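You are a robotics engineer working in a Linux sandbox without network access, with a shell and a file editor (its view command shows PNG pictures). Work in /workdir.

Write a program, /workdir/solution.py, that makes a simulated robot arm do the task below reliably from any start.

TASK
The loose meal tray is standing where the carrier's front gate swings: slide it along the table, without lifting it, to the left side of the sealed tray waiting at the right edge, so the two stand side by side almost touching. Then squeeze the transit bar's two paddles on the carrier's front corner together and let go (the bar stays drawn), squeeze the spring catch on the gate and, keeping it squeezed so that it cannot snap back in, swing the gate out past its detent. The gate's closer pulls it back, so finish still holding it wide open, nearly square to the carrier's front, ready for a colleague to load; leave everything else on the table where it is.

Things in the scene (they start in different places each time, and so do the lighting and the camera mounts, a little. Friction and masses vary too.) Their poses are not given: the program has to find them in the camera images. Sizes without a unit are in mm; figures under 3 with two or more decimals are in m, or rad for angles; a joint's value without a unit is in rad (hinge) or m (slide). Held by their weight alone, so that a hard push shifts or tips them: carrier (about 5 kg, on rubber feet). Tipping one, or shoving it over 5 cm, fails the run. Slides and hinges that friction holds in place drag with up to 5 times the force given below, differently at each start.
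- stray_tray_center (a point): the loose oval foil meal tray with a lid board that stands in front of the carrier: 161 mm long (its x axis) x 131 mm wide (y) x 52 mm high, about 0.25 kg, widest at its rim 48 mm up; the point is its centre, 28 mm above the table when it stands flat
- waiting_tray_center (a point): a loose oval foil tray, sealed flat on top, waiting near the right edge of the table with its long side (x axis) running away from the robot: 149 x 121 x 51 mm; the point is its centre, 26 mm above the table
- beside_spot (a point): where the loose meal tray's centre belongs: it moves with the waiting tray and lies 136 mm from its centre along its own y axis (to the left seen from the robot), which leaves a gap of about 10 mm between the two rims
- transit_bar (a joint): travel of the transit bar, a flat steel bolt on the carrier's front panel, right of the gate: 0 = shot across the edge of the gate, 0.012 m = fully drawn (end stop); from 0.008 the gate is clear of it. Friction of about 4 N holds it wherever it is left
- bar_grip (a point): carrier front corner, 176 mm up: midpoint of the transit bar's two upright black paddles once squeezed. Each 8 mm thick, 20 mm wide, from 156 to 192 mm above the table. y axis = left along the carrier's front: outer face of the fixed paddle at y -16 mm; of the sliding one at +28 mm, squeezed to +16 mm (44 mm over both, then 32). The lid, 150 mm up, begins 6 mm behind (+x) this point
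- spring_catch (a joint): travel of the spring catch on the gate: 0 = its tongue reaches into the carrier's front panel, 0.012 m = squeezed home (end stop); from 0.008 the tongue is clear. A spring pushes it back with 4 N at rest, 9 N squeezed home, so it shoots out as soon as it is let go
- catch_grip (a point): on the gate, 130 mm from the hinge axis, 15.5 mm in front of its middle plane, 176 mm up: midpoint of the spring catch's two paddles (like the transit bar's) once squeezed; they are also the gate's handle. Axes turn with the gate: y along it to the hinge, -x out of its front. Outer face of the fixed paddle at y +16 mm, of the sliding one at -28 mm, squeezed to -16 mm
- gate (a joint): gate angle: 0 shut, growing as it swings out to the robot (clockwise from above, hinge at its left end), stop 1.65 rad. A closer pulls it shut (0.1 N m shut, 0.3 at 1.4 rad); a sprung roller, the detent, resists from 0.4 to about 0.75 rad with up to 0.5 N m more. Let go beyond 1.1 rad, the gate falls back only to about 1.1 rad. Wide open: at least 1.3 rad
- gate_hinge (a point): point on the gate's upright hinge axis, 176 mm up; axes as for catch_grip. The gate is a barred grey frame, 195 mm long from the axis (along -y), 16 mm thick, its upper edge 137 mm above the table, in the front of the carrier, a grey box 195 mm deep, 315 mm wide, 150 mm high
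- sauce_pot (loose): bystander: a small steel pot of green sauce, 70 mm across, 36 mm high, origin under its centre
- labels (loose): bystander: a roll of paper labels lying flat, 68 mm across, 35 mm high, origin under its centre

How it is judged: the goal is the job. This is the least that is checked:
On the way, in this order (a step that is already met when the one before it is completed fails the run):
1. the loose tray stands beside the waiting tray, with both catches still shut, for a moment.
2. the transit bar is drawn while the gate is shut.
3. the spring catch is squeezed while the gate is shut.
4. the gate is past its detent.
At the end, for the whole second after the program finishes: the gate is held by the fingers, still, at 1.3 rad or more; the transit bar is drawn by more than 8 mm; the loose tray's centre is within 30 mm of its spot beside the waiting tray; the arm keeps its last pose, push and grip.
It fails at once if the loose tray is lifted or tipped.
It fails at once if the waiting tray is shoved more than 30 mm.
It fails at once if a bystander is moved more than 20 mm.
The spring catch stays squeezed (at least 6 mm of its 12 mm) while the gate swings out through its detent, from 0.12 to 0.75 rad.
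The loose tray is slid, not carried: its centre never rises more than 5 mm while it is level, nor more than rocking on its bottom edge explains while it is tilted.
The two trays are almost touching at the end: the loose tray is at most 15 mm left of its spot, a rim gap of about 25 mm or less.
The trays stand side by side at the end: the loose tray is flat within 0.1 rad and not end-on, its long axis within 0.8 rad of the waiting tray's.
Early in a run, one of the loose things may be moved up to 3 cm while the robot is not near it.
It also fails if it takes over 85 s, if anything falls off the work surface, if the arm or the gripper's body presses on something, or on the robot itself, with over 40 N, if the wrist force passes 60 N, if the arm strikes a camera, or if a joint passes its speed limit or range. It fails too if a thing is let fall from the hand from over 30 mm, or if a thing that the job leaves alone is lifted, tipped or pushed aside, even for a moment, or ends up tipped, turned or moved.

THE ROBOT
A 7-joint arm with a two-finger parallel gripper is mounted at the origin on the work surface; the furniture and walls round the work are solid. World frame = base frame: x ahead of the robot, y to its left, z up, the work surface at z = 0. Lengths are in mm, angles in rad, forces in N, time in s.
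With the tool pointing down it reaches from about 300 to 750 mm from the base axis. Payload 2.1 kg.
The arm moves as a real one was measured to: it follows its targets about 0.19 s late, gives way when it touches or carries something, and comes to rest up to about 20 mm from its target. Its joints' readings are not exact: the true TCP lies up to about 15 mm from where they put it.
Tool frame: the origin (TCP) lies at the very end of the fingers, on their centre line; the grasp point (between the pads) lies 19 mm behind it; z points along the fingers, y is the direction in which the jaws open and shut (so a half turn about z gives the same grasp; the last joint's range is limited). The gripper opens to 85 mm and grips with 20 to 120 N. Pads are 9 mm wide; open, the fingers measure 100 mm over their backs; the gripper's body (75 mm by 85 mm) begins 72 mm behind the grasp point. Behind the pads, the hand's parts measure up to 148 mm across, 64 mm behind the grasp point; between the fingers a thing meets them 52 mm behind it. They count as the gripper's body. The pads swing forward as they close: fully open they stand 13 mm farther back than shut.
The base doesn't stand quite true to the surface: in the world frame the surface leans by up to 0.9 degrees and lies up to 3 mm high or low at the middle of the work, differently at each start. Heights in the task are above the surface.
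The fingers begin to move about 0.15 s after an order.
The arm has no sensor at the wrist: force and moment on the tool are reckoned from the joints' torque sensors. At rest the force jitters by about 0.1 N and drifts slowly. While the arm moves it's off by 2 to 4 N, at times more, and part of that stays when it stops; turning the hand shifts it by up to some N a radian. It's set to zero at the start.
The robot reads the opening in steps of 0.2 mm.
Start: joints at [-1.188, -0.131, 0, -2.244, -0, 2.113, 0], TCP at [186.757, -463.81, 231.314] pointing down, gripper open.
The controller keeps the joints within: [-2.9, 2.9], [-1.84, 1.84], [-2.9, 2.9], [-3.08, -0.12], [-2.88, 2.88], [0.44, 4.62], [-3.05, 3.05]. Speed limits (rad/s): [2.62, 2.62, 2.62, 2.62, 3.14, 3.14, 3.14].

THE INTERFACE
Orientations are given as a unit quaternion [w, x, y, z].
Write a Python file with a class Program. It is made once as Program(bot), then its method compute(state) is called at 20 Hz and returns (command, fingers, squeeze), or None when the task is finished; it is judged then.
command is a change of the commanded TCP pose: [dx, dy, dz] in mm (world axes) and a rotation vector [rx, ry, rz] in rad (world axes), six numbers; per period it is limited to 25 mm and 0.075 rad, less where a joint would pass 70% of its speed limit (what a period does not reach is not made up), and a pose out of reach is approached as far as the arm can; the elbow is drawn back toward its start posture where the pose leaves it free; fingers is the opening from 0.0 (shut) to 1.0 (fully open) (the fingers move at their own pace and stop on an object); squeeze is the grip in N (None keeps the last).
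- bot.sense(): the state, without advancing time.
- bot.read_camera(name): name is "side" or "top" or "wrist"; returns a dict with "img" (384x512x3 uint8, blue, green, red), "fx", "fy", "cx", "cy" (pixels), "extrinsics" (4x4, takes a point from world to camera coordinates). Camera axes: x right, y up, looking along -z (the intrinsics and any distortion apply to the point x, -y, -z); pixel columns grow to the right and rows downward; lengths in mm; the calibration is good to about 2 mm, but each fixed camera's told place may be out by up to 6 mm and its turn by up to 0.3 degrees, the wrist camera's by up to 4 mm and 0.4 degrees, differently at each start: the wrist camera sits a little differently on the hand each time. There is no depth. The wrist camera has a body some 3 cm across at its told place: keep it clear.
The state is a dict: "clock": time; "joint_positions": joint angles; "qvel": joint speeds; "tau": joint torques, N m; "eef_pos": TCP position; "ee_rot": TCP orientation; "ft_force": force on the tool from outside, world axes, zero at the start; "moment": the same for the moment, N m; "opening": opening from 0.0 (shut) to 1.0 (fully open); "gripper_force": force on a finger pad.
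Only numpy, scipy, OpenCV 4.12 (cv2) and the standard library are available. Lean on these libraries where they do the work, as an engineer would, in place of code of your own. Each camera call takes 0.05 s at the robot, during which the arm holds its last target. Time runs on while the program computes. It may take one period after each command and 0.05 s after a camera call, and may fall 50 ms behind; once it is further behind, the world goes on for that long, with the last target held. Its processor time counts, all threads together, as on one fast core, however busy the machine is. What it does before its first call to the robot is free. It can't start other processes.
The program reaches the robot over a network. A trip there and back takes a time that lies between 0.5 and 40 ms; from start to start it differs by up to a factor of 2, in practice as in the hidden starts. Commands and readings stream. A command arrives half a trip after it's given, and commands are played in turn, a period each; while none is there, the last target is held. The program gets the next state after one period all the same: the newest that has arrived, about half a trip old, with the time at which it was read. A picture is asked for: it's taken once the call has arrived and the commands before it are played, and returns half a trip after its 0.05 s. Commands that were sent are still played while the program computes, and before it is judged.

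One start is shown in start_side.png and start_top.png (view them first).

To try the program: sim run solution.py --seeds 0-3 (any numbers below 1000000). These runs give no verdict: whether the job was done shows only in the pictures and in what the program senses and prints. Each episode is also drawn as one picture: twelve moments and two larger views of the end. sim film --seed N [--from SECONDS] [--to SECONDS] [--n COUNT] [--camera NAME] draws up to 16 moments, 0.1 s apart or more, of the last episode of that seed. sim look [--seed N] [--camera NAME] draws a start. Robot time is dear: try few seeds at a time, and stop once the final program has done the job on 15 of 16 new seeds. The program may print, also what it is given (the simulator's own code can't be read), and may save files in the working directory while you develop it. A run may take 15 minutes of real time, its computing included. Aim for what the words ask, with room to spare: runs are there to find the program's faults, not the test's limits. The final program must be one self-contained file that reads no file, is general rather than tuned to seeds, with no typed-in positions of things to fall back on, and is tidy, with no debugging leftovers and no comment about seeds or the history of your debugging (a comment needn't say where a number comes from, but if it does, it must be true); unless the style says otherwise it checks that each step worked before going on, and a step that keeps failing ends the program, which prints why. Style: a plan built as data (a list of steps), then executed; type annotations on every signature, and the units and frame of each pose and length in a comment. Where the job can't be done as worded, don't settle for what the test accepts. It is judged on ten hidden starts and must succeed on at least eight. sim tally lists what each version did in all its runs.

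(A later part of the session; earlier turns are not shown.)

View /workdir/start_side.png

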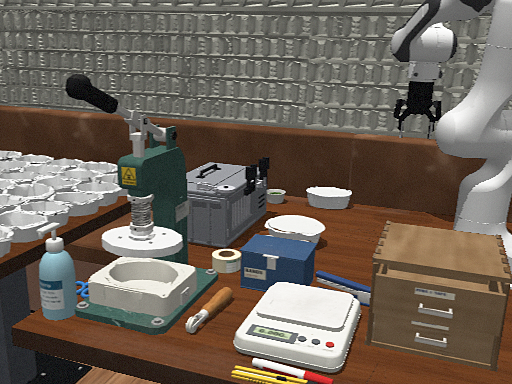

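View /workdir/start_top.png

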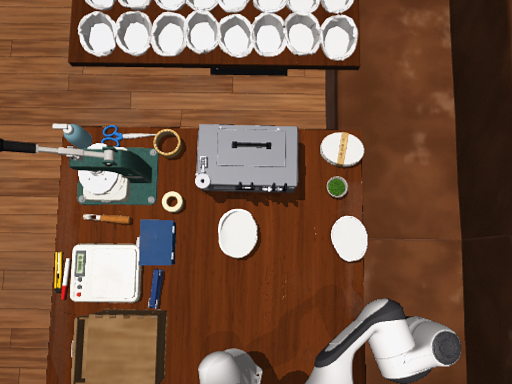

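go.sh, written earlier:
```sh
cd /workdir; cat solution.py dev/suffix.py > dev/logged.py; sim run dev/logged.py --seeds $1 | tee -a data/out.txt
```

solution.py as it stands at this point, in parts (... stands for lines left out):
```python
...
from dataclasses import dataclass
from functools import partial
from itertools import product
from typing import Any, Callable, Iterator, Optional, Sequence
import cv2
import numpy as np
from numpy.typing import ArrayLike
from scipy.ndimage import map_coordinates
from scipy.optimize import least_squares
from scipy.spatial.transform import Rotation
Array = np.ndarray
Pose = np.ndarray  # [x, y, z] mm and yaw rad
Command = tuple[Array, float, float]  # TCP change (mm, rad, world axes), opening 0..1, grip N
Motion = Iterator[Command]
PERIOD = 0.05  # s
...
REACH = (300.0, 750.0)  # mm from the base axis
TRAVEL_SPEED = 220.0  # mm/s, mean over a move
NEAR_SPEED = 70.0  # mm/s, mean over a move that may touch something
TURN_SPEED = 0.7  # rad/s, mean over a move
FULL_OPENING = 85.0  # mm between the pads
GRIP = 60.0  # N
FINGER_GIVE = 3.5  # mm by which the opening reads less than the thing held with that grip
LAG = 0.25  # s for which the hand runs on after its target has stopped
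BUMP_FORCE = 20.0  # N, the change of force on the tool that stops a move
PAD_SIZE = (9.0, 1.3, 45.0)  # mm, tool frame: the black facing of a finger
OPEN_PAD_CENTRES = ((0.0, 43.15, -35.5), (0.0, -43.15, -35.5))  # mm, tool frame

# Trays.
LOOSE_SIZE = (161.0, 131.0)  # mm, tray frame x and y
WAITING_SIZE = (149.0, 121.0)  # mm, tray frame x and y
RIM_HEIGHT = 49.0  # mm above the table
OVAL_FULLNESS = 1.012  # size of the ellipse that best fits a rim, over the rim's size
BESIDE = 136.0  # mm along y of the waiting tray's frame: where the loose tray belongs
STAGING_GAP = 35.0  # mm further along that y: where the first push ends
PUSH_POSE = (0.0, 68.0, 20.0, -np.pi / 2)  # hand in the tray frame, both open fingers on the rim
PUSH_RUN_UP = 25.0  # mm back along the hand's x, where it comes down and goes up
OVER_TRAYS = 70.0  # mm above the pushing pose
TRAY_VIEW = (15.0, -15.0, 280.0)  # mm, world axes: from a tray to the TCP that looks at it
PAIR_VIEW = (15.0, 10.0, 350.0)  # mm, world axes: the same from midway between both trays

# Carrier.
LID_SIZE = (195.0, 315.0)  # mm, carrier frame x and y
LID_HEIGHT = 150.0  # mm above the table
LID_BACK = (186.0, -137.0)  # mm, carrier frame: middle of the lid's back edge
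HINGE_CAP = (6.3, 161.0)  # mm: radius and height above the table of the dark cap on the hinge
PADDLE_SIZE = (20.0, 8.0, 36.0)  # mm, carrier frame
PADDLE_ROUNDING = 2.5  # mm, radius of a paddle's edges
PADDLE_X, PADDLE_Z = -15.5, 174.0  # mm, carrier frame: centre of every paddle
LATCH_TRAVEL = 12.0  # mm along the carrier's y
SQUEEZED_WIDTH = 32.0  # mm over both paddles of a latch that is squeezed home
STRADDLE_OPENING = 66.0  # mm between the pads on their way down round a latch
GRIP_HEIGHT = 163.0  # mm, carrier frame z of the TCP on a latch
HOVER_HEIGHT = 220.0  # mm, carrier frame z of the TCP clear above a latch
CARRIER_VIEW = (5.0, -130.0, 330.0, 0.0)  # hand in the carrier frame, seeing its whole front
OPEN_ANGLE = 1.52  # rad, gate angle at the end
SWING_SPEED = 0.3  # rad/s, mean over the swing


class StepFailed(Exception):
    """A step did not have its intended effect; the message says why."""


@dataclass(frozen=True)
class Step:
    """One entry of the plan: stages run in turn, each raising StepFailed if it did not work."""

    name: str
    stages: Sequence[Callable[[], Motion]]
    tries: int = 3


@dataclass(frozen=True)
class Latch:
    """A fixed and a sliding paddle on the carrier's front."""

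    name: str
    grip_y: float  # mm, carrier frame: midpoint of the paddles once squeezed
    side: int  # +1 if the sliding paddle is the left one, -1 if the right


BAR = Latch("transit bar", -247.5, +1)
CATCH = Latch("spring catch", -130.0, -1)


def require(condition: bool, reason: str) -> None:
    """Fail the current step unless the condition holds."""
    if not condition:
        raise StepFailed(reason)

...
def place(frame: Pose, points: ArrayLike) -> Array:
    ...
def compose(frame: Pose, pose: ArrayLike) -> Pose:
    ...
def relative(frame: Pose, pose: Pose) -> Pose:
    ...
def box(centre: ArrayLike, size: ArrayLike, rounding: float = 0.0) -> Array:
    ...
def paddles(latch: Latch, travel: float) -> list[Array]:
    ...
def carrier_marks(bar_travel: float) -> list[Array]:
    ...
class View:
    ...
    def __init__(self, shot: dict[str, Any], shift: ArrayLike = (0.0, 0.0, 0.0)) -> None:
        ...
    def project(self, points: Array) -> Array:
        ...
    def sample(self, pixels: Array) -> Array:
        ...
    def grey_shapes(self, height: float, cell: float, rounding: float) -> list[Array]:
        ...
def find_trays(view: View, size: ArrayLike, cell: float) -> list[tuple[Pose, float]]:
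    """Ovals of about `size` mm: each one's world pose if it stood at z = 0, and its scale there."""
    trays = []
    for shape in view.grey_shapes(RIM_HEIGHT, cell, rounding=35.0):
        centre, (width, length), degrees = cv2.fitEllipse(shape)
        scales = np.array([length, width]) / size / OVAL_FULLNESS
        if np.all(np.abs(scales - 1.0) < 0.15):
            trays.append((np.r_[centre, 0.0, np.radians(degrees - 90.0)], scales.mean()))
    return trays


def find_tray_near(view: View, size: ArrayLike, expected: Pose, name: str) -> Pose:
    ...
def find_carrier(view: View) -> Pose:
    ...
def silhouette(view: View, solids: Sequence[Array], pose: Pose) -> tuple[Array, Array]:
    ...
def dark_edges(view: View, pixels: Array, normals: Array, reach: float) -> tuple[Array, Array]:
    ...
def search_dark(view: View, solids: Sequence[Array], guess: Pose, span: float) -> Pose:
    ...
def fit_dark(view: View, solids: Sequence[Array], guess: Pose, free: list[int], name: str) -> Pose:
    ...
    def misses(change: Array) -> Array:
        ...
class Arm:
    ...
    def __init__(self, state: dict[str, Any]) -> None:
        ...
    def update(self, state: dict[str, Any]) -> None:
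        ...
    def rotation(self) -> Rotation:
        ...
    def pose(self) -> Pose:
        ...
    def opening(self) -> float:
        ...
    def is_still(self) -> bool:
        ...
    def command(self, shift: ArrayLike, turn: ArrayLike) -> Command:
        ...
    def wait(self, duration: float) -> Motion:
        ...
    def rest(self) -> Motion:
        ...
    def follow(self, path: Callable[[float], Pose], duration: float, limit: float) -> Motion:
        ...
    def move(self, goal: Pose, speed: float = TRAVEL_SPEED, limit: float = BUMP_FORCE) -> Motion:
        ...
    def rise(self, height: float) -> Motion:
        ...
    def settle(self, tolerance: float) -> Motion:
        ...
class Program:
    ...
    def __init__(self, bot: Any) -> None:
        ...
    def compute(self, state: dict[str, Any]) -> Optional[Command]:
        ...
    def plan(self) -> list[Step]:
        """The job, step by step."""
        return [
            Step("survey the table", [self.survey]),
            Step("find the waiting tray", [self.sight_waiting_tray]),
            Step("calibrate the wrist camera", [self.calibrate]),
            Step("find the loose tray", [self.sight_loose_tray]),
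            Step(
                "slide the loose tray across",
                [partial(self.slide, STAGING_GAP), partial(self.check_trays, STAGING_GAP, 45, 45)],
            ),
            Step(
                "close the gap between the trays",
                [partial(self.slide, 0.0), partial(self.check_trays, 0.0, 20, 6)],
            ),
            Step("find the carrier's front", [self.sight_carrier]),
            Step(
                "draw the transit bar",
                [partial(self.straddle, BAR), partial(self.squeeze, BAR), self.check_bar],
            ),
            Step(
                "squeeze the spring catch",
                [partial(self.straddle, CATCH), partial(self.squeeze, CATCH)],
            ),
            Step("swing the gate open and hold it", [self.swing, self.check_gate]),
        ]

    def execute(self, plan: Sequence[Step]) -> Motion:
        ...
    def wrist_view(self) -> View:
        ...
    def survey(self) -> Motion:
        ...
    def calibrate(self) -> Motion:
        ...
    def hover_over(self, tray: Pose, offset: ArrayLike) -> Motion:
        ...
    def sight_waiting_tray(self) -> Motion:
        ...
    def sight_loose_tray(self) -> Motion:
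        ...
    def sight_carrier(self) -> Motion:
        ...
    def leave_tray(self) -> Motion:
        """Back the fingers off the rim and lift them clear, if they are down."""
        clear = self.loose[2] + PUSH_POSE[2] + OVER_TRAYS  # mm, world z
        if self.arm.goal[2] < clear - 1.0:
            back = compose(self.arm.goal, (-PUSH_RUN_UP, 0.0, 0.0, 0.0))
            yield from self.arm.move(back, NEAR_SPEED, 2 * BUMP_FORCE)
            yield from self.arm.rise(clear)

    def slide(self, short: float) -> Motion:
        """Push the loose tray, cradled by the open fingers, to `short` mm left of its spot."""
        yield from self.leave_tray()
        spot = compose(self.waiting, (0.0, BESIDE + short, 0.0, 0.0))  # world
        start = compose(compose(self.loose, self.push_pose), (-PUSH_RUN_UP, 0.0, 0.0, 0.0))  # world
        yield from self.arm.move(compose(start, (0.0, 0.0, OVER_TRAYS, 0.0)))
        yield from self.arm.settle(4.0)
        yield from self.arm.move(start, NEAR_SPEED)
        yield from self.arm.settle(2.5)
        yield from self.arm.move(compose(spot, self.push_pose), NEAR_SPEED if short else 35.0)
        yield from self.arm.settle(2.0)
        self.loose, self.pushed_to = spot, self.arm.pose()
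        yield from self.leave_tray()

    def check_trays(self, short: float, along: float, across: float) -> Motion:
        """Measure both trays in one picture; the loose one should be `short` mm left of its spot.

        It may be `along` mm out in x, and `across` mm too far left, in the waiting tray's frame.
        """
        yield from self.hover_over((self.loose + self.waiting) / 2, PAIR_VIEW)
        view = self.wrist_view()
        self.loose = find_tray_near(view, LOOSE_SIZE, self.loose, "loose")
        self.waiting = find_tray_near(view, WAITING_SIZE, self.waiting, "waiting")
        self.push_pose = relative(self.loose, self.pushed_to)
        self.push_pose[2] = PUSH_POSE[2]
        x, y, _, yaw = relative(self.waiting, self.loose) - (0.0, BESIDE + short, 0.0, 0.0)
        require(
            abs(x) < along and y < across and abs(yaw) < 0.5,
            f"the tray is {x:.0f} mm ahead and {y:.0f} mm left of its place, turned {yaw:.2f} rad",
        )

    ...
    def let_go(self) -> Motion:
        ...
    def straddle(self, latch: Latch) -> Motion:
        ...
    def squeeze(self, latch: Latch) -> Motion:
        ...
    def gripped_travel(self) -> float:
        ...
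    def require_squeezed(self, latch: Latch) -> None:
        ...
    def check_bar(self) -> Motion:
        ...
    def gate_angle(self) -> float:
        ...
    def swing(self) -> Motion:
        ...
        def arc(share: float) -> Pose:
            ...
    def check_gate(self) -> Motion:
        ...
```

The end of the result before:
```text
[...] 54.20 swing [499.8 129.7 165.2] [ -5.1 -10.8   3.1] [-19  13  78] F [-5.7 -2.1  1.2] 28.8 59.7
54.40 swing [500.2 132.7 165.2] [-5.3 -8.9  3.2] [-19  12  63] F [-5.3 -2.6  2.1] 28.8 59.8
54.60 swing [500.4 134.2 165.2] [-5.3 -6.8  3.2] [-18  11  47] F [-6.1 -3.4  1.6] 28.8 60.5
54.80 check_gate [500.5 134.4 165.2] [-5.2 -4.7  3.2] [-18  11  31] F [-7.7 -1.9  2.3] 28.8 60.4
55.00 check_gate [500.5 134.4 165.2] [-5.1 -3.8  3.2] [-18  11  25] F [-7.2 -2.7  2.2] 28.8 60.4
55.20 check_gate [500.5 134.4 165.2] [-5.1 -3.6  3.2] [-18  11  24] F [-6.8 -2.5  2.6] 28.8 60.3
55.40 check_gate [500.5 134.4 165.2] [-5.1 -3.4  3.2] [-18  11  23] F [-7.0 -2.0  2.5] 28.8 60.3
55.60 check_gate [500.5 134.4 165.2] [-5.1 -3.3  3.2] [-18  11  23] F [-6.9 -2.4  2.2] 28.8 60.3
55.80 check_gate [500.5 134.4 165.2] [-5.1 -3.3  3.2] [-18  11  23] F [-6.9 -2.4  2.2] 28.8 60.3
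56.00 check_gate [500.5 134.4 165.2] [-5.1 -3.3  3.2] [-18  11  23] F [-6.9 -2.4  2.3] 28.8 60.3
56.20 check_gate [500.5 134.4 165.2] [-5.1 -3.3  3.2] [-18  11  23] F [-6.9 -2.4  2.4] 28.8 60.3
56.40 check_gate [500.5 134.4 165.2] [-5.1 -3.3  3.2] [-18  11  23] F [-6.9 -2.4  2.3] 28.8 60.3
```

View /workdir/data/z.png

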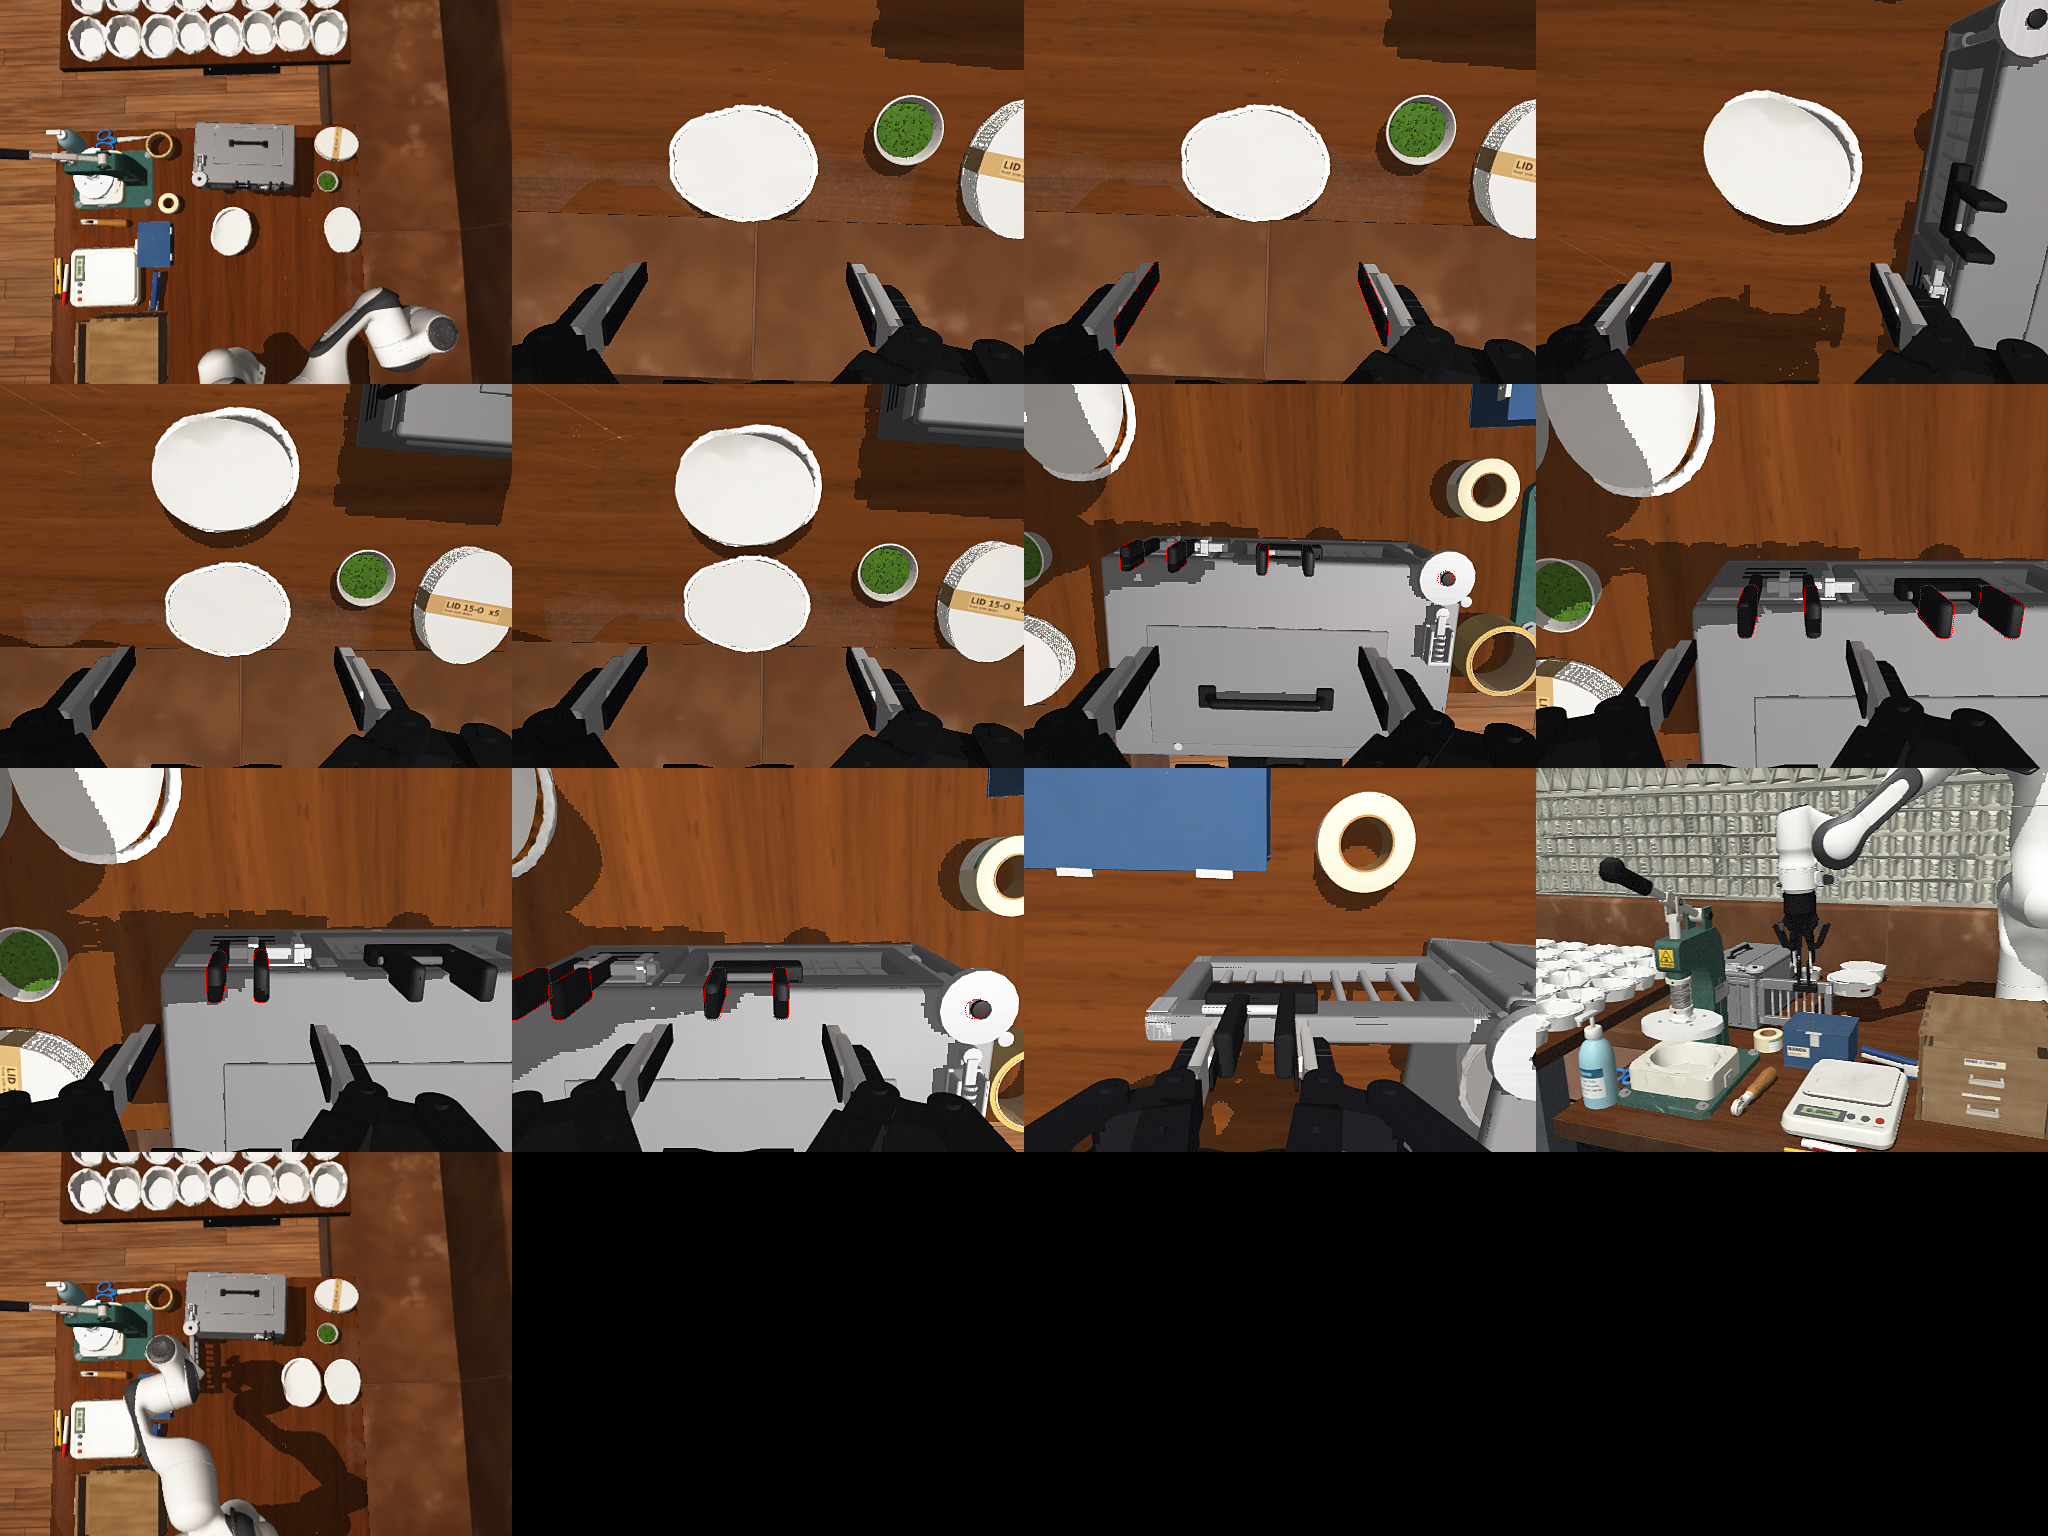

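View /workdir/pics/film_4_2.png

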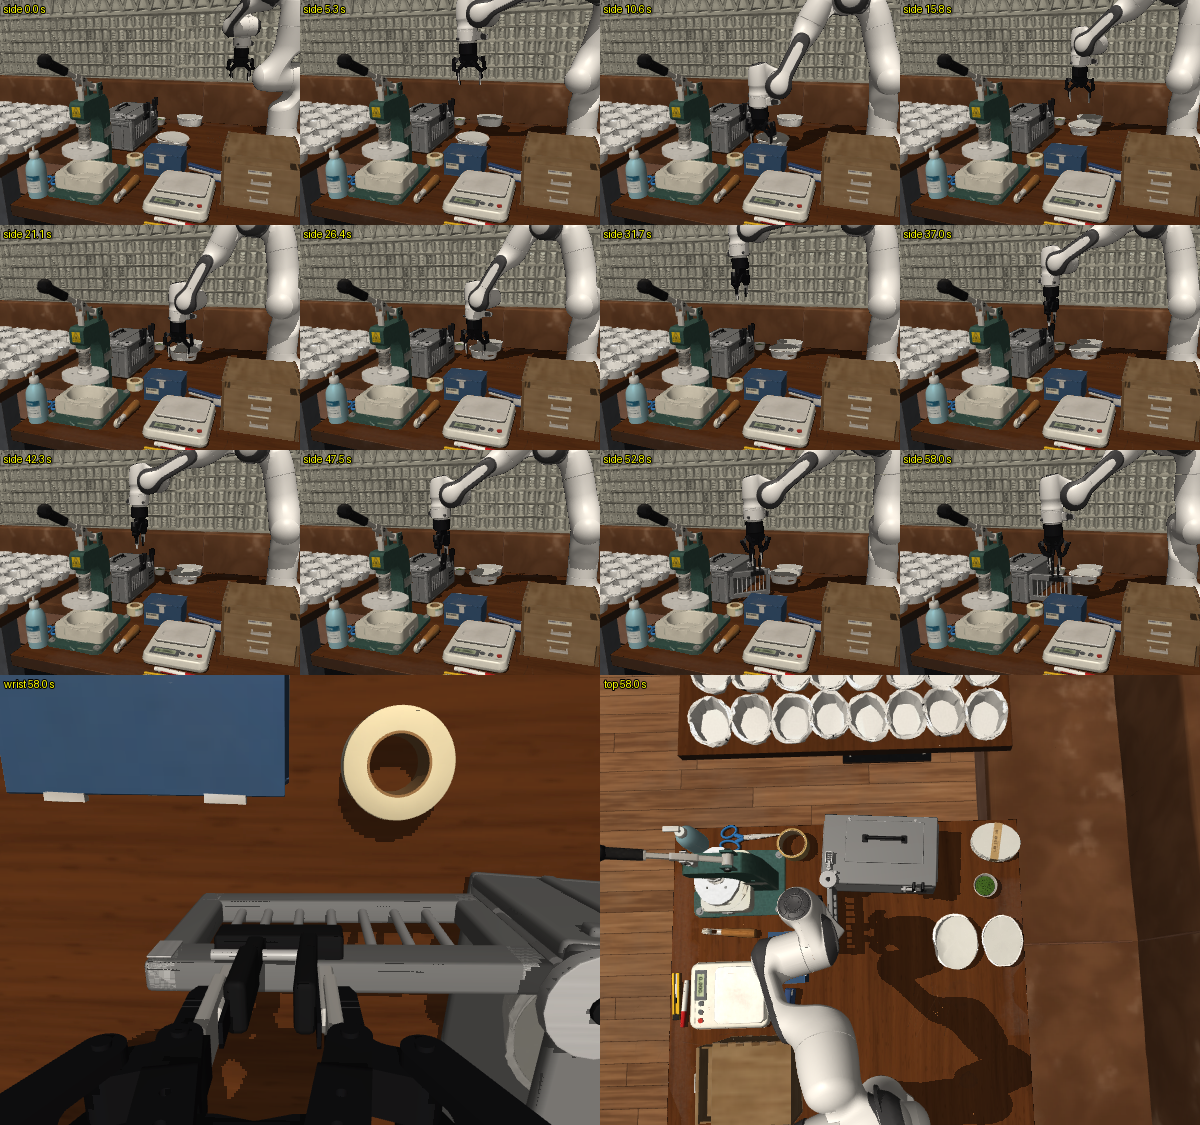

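```bash
cd /workdir; sim film --seed 2 --from 10.2 --to 13.8 --n 12 --camera wrist | tee /tmp/o; cp $(grep -o '/workdir.*png' /tmp/o) data/f.png
cat > dev/a4.py <<'E'
import sys; sys.path.insert(0,'.')
import pickle,glob,numpy as np,solution as S,cv2
from scipy.spatial.transform import Rotation as R
np.set_printoptions(precision=2,suppress=True,linewidth=170)
ims=[]
for h,idx in(('88a3a',((6,0),(7,0))),('97a6a',((6,0),(7,0),(9,11.5)))):
  P,L,c,sh=pickle.load(open(f'data/r_{h}.pkl','rb'))
  for i,t in idx:
    v=S.View(P[i],R.from_quat(P[i]['st']['ee_rot'],scalar_first=True).apply(sh));m=S.carrier_marks(t);f=S.fit_dark(v,m[:4],S.search_dark(v,m,c,15),[0,1,2,3],'');o=[]
    for p in m:
        try:o.append(S.relative(f,S.fit_dark(v,[p],f,[0,1],''))[:2])
        except S.StepFailed:o.append(None)
    print(h,i,f,*o)
    u=v.project(S.place(f,[0,0,161]))
    if u[0]<500: ims.append(cv2.resize(cv2.getRectSubPix(v.image,(50,50),tuple(u)),None,fx=8,fy=8,interpolation=cv2.INTER_CUBIC))
cv2.imwrite('data/z.png',np.hstack(ims))
E
python3 dev/a4.py
```

View /workdir/data/f.png

```text
picture: /workdir/pics/part_0_2.png
88a3a 6 [602.67 121.2    2.83   0.13] [-0.03  0.25] [-0.04 -0.17] [0.17 0.22] [ 0.17 -0.18] [1.39 0.54]
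88a3a 7 [602.39 124.19  -0.33   0.13] [-0.07  0.17] [ 0.01 -0.18] [0.02 0.19] [ 0.06 -0.13] None
97a6a 6 [630.65 112.71  -0.46  -0.08] [ 0.01 -0.06] [-0.14  0.23] [0.07 0.27] [ 0.01 -0.55] [1.24 2.91]
97a6a 7 [630.49 115.44   0.64  -0.08] [ 0.05 -0.04] [-0.05  0.19] [-0.02  0.12] [ 0.06 -0.57] None
97a6a 9 [628.06 114.94   2.39  -0.07] [-0.2   0.41] [-0.01  0.11] [0.18 0.12] [ 0.06 -0.45] [2.22 3.05]
```

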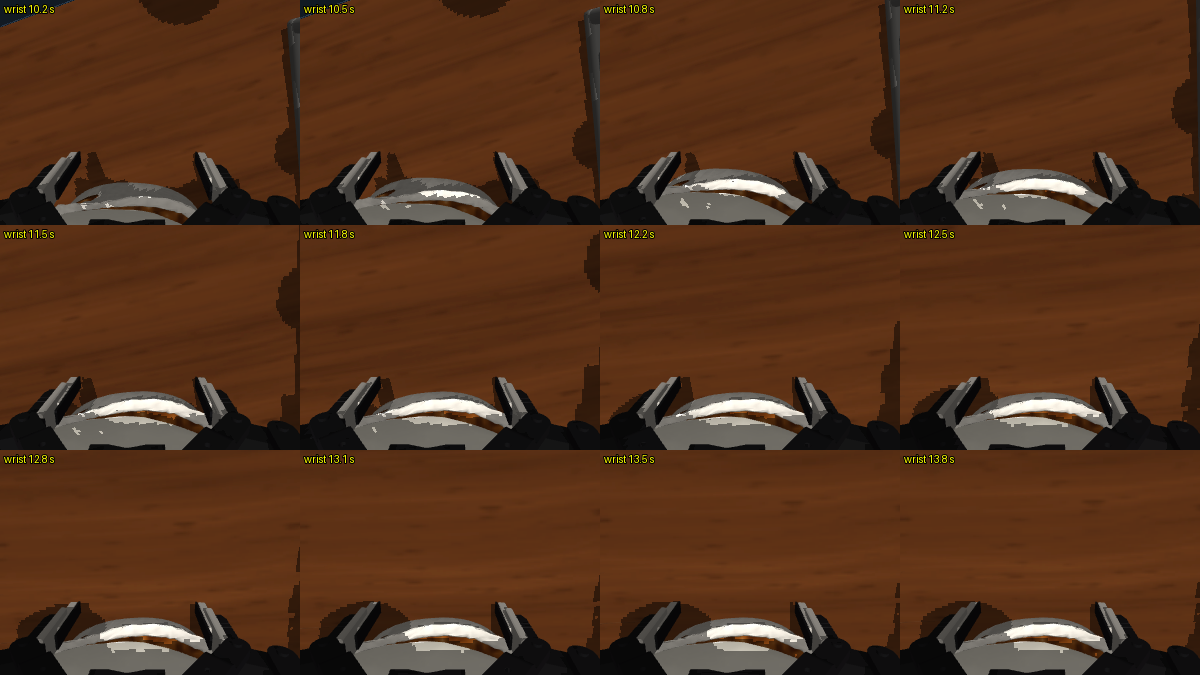

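```bash
cd /workdir; python3 - <<'E'
s=open('solution.py').read()
def rep(a,b):
    global s
    assert s.count(a)==1,(a,s.count(a)); s=s.replace(a,b)
def between(a,b,new):
    global s
    i=s.index(a);j=s.index(b,i);s=s[:i]+new+s[j:]
rep("OVAL_FULLNESS = 1.012  # size of the ellipse that best fits a rim, over the rim's size\n","")
rep(" / OVAL_FULLNESS","")
rep("(6.3, 161.0)","(6.3, 163.0)")
rep("STAGING_GAP = 35.0  # mm further along that y: where the first push ends\n","")
rep("OVER_TRAYS =","PUSH_LIMIT = -112.0  # mm, carrier frame: the furthest x at which the lowered hand clears the box\nOVER_TRAYS =")
rep('''BAR = Latch(''','''@dataclass(frozen=True)
class Push:
    """One push of the loose tray; lengths are in the waiting tray's frame."""

    short: float  # mm in y, left of the tray's spot, where the push ends
    speed: float  # mm/s, mean
    straighten: bool  # whether the tray is turned parallel to the waiting one on the way
    tolerance: tuple[float, float]  # mm that the tray may be out in x, and too far left in y


LONG_PUSH = Push(short=38.0, speed=NEAR_SPEED, straighten=True, tolerance=(45.0, 45.0))
LAST_PUSH = Push(short=0.0, speed=NEAR_SPEED / 2, straighten=False, tolerance=(20.0, 6.0))
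BAR = Latch(''')
between('''            Step(
                "slide the loose tray across"''','''            Step("find the carrier's front"''','''            Step(
                "slide the loose tray across",
                [partial(self.slide, LONG_PUSH), partial(self.check_trays, LONG_PUSH)],
            ),
            Step(
                "close the gap between the trays",
                [partial(self.slide, LAST_PUSH), partial(self.check_trays, LAST_PUSH)],
            ),
''')
between("    def slide(","        yield from self.arm.move(compose(start, (0.0, 0.0, OVER",'''    def push_start(self) -> Pose:
        """World pose of the hand behind the loose tray, swivelled round it to clear the carrier."""
        for swivel in np.arange(0.0, 0.6, 0.03):  # rad
            touching = compose(self.loose + (0.0, 0.0, 0.0, swivel), self.push_pose)
            start = compose(touching, (-PUSH_RUN_UP, 0.0, 0.0, 0.0))
            if relative(self.carrier, start)[0] < PUSH_LIMIT:
                return start
        raise StepFailed("there is no room for the hand between the tray and the carrier")

    def slide(self, push: Push) -> Motion:
        """Push the loose tray along the table, its rim cradled by the open fingers."""
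        yield from self.leave_tray()
        start = self.push_start()  # world
        spot = compose(self.waiting, (0.0, BESIDE + push.short, 0.0, 0.0))  # world
        if not push.straighten:
            spot[2:] = self.loose[2:]
''')
rep("NEAR_SPEED if short else 35.0","push.speed")
between("    def check_trays(","        yield from self.hover_over((self",'''    def check_trays(self, push: Push) -> Motion:
        """Measure both trays in one picture, and learn how the loose one sat in the fingers."""
''')
rep("BESIDE + short,","BESIDE + push.short,")
rep("abs(x) < along and y < across and abs(yaw) < 0.5","abs(x) < push.tolerance[0] and y < push.tolerance[1] and abs(yaw) < 0.5")
open('solution.py','w').write(s)
E
bash dev/go.sh 8-11
```

```text
seed 8: ran (57.98 s)
  peaks (forces smoothed over 0.04 s; joint_speed as a share of its limit): {'wrist_N': 13.2, 'joint_speed': 0.34}
  printed:
    0.0 survey dF=0.0 [588.16 134.56   0.     0.1 ] [456.58 -26.68   0.    -0.04] [ 436.91 -368.51    0.      0.02]
    2.9 sight_waiting_tray dF=4.2 [ 439.89 -384.09   -1.6     0.  ]
        fit finger pads [ 447.56 -384.05  277.91    0.  ] d [0.13 0.89 2.07 0.  ] 98%
    3.0 calibrate dF=0.0 [-1.09 -2.27  2.09]
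    6.2 sight_loose_tray dF=3.0 [485.75 -31.28   1.52  -0.06]
    15.1 slide dF=6.1 err [  3.91  -1.37 -25.3    0.02] open 85.0 F [-0.55  2.33 -0.5 ]
        chk True the tray is 2 mm ahead and -8 mm left of its place, turned -0.03 rad
    18.0 check_trays dF=3.0 [ 446.24 -218.62   -0.74   -0.04] [ 442.23 -384.59   -0.52   -0.01] [-8.15 74.78 20.   -1.53]
    25.9 slide dF=4.0 err [  4.78  -7.19 -32.23   0.02] open 85.0 F [-0.33  1.47 -0.72]
        chk True the tray is 1 mm ahead and 1 mm left of its place, turned -0.06 rad
    28.9 check_trays dF=4.1 [ 444.12 -247.92   -0.76   -0.07] [ 441.94 -384.94   -2.33   -0.01] [-8.73 73.83 20.   -1.51]
        fit paddles and hinge [602.56 129.38   1.53   0.08] d [ 4.4  -0.18  1.53 -0.02] 81%
    32.8 sight_carrier dF=7.0 err [-0.92 -4.1  -6.45 -0.  ] open 85.0 F [ 3.19 -0.03 -0.72]
        fit transit bar [602.87 131.92   0.14   0.08] d [-0.44  0.29 -1.38  0.  ] 64%
    38.0 straddle dF=4.0 err [-3.97  0.22 -0.72  0.  ] open 65.9 F [ 3.06  0.65 -0.13]
    39.5 squeeze dF=7.4 err [ 1.19  1.3   2.26 -0.  ] open 28.6 F [0.9  1.91 1.5 ]
        fit drawn transit bar [603.36 132.21   0.14   0.08] d [0.49 0.29 0.   0.  ] 82%
        fit drawn transit bar [603.16 132.88   0.14   0.08] d [0.29 0.96 0.   0.  ] 86%
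        chk True the bar is drawn by only 11.3 mm
    41.1 check_bar dF=5.3 err [10.08  0.27 -1.9  -0.  ] open 65.9 F [ 4.02  1.56 -1.06]
        fit spring catch [601.9  131.14   3.08   0.08] d [-0.97 -0.03  2.94  0.  ] 63%
    47.5 straddle dF=4.1 err [-1.79  0.15  0.2  -0.  ] open 65.9 F [4.07 2.12 0.15]
    49.0 squeeze dF=8.6 err [-0.45  1.3   2.62  0.01] open 28.8 F [-0.91  1.35  2.63]
    54.1 swing dF=11.8 err [-3.13 -7.49  3.13  0.04] open 28.4 F [-7.48 -0.67  0.95]
        chk True the gate stands at 1.48 rad
    56.4 check_gate dF=2.4 err [-3.32 -5.4   3.12  0.03] open 28.4 F [-7.11 -0.13 -0.19]
    Done: the trays are side by side, the bar is drawn and the gate is held open.
    log 1ed7c
seed 9: ran (2.6 s)
  peaks (forces smoothed over 0.04 s; joint_speed as a share of its limit): {'wrist_N': 0.05, 'joint_speed': 0.0}
  printed:
        chk False 3 trays are seen before the carrier instead of 2
    Trying again to survey the table: 3 trays are seen before the carrier instead of 2.
        chk False 3 trays are seen before the carrier instead of 2
    Trying again to survey the table: 3 trays are seen before the carrier instead of 2.
        chk False 3 trays are seen before the carrier instead of 2
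    Stopped, could not survey the table: 3 trays are seen before the carrier instead of 2.
    log 610a6
seed 10: ran (57.06 s)
  peaks (forces smoothed over 0.04 s; joint_speed as a share of its limit): {'wrist_N': 11.91, 'joint_speed': 0.34}
  printed:
    0.0 survey dF=0.0 [629.3   91.52   0.    -0.06] [448.28 -43.19   0.     0.32] [ 450.04 -347.77    0.      0.06]
    3.0 sight_waiting_tray dF=3.2 [ 448.81 -371.21   -3.76    0.03]
        fit finger pads [ 459.51 -364.95  275.27    0.  ] d [ 0.31 -0.55 -0.55  0.  ] 96%
    3.1 calibrate dF=0.0 [-2.52 -3.32 -0.53]
    6.1 sight_loose_tray dF=4.2 [457.23 -58.57   4.55   0.33]
    14.6 slide dF=5.0 err [  6.61  -3.74 -31.47   0.02] open 85.0 F [-0.58  0.53 -1.59]
        chk True the tray is 0 mm ahead and -8 mm left of its place, turned -0.07 rad
    17.5 check_trays dF=3.4 [ 447.59 -203.9     0.86   -0.04] [ 452.01 -369.91   -0.49    0.03] [-8.04 74.34 20.   -1.5 ]
    25.8 slide dF=3.7 err [  4.91  -7.03 -32.3    0.02] open 85.0 F [-0.77 -0.54 -1.67]
        chk True the tray is -0 mm ahead and 1 mm left of its place, turned -0.07 rad
    28.6 check_trays dF=3.6 [ 448.54 -233.35    1.12   -0.05] [ 452.03 -370.22   -1.34    0.02] [-7.41 73.58 20.   -1.5 ]
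        fit paddles and hinge [626.62  87.14   3.3   -0.06] d [-0.18  0.61  3.3  -0.01] 88%
    32.4 sight_carrier dF=4.4 err [ 0.85 -4.22 -6.73 -0.  ] open 85.0 F [-0.71 -1.33 -1.07]
        fit transit bar [627.06  89.87   1.29  -0.06] d [ 1.2   0.48 -2.01  0.  ] 71%
    37.4 straddle dF=4.2 err [-3.52  0.35 -0.62  0.01] open 65.9 F [-1.16 -1.01  0.07]
    38.9 squeeze dF=10.2 err [ 1.18  1.77  2.38 -0.  ] open 28.6 F [-1.75 -1.44  1.64]
        fit drawn transit bar [627.69  90.06   1.29  -0.06] d [0.63 0.19 0.   0.  ] 81%
        fit drawn transit bar [627.56  90.79   1.29  -0.06] d [0.5  0.92 0.   0.  ] 89%
        chk True the bar is drawn by only 11.3 mm
    40.6 check_bar dF=5.7 err [10.21  0.27 -1.72 -0.  ] open 65.9 F [ 0.54 -1.31 -0.02]
        fit spring catch [626.51  89.24   4.81  -0.06] d [-1.3   0.87  3.52  0.  ] 61%
    47.1 straddle dF=4.9 err [-1.45 -0.01  0.6  -0.  ] open 65.9 F [-0.07 -1.12 -0.49]
    48.6 squeeze dF=9.3 err [-0.15  1.95  2.27  0.01] open 29.0 F [-3.95  0.05  3.4 ]
    53.6 swing dF=9.0 err [-4.11 -5.95  3.79  0.04] open 28.6 F [-5.38 -0.78  1.98]
        chk True the gate stands at 1.48 rad
    55.5 check_gate dF=1.5 err [-4.01 -4.12  3.8   0.03] open 28.6 F [-5.01 -0.87  1.25]
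    Done: the trays are side by side, the bar is drawn and the gate is held open.
    log 612cd
seed 11: ran (56.51 s)
  peaks (forces smoothed over 0.04 s; joint_speed as a share of its limit): {'wrist_N': 11.45, 'joint_speed': 0.32}
  printed:
    0.0 survey dF=0.0 [594.84 112.59   0.    -0.08] [430.16  22.27   0.    -0.24] [ 458.3  -361.91    0.      0.09]
    3.0 sight_waiting_tray dF=4.0 [ 472.75 -381.85   -4.22    0.06]
        fit finger pads [ 471.1  -380.32  275.71    0.  ] d [ 0.71 -0.14 -0.08  0.  ] 96%
    3.2 calibrate dF=0.0 [-3.34  0.28 -0.08]
    6.5 sight_loose_tray dF=3.1 [457.3   -7.08  -0.8   -0.27]
    14.8 slide dF=4.2 err [  8.53  -7.6  -30.76   0.02] open 85.0 F [-0.57 -0.4  -0.75]
        chk True the tray is -7 mm ahead and -9 mm left of its place, turned 0.15 rad
    17.7 check_trays dF=2.8 [ 459.35 -214.65   -3.61    0.19] [ 472.95 -379.64   -2.22    0.04] [12.47 76.76 20.   -1.71]
    25.5 slide dF=4.2 err [  5.34  -7.49 -33.54   0.02] open 85.0 F [-0.46 -0.61  0.67]
        chk True the tray is -2 mm ahead and 3 mm left of its place, turned 0.19 rad
    27.5 check_trays dF=3.3 [ 464.92 -240.95   -2.49    0.23] [ 472.78 -379.88   -2.5     0.04] [18.36 72.38 20.   -1.75]
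        fit paddles and hinge [617.91 105.72  -1.27  -0.09] d [ 3.07  0.64 -1.27 -0.02] 84%
    31.2 sight_carrier dF=3.1 err [-4.31 -3.16 -5.68 -0.  ] open 85.0 F [0.39 0.22 1.13]
        fit transit bar [618.14 108.21  -2.02  -0.09] d [ 0.23  0.98 -0.74  0.  ] 67%
    36.3 straddle dF=3.3 err [-4.29 -0.09 -0.83  0.01] open 65.9 F [-0.31  0.8   0.84]
    37.8 squeeze dF=13.9 err [ 1.29  0.83  2.34 -0.  ] open 28.6 F [-3.58  0.96  4.89]
        fit drawn transit bar [618.3  108.44  -2.02  -0.09] d [0.16 0.24 0.   0.  ] 81%
        fit drawn transit bar [618.12 109.02  -2.02  -0.09] d [-0.02  0.82  0.    0.  ] 87%
        chk True the bar is drawn by only 11.4 mm
    39.4 check_bar dF=8.8 err [10.44 -0.39 -1.85 -0.  ] open 65.9 F [-0.19 -0.1  -0.58]
        fit spring catch [617.06 107.65   0.24  -0.09] d [-1.08  0.19  2.25  0.  ] 67%
    46.2 straddle dF=4.2 err [-1.49  0.15  0.26 -0.  ] open 65.9 F [ 0.24 -0.48 -0.  ]
    47.7 squeeze dF=9.8 err [-0.33  1.28  2.69  0.01] open 29.0 F [-2.49  0.8   4.98]
    52.7 swing dF=9.7 err [-4.12 -5.67  1.4   0.04] open 28.4 F [-7.42 -0.91  0.67]
        chk True the gate stands at 1.48 rad
    54.9 check_gate dF=2.0 err [-3.95 -3.75  1.39  0.03] open 28.4 F [-6.47 -1.38  1.05]
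    Done: the trays are side by side, the bar is drawn and the gate is held open.
    log b5d2a
seed 8 drawn, picture: /workdir/pics/film_8_8.png
seed 9 drawn, picture: /workdir/pics/film_8_9.png
seed 10 drawn, picture: /workdir/pics/film_8_10.png
seed 11 drawn, picture: /workdir/pics/film_8_11.png
4 run
```

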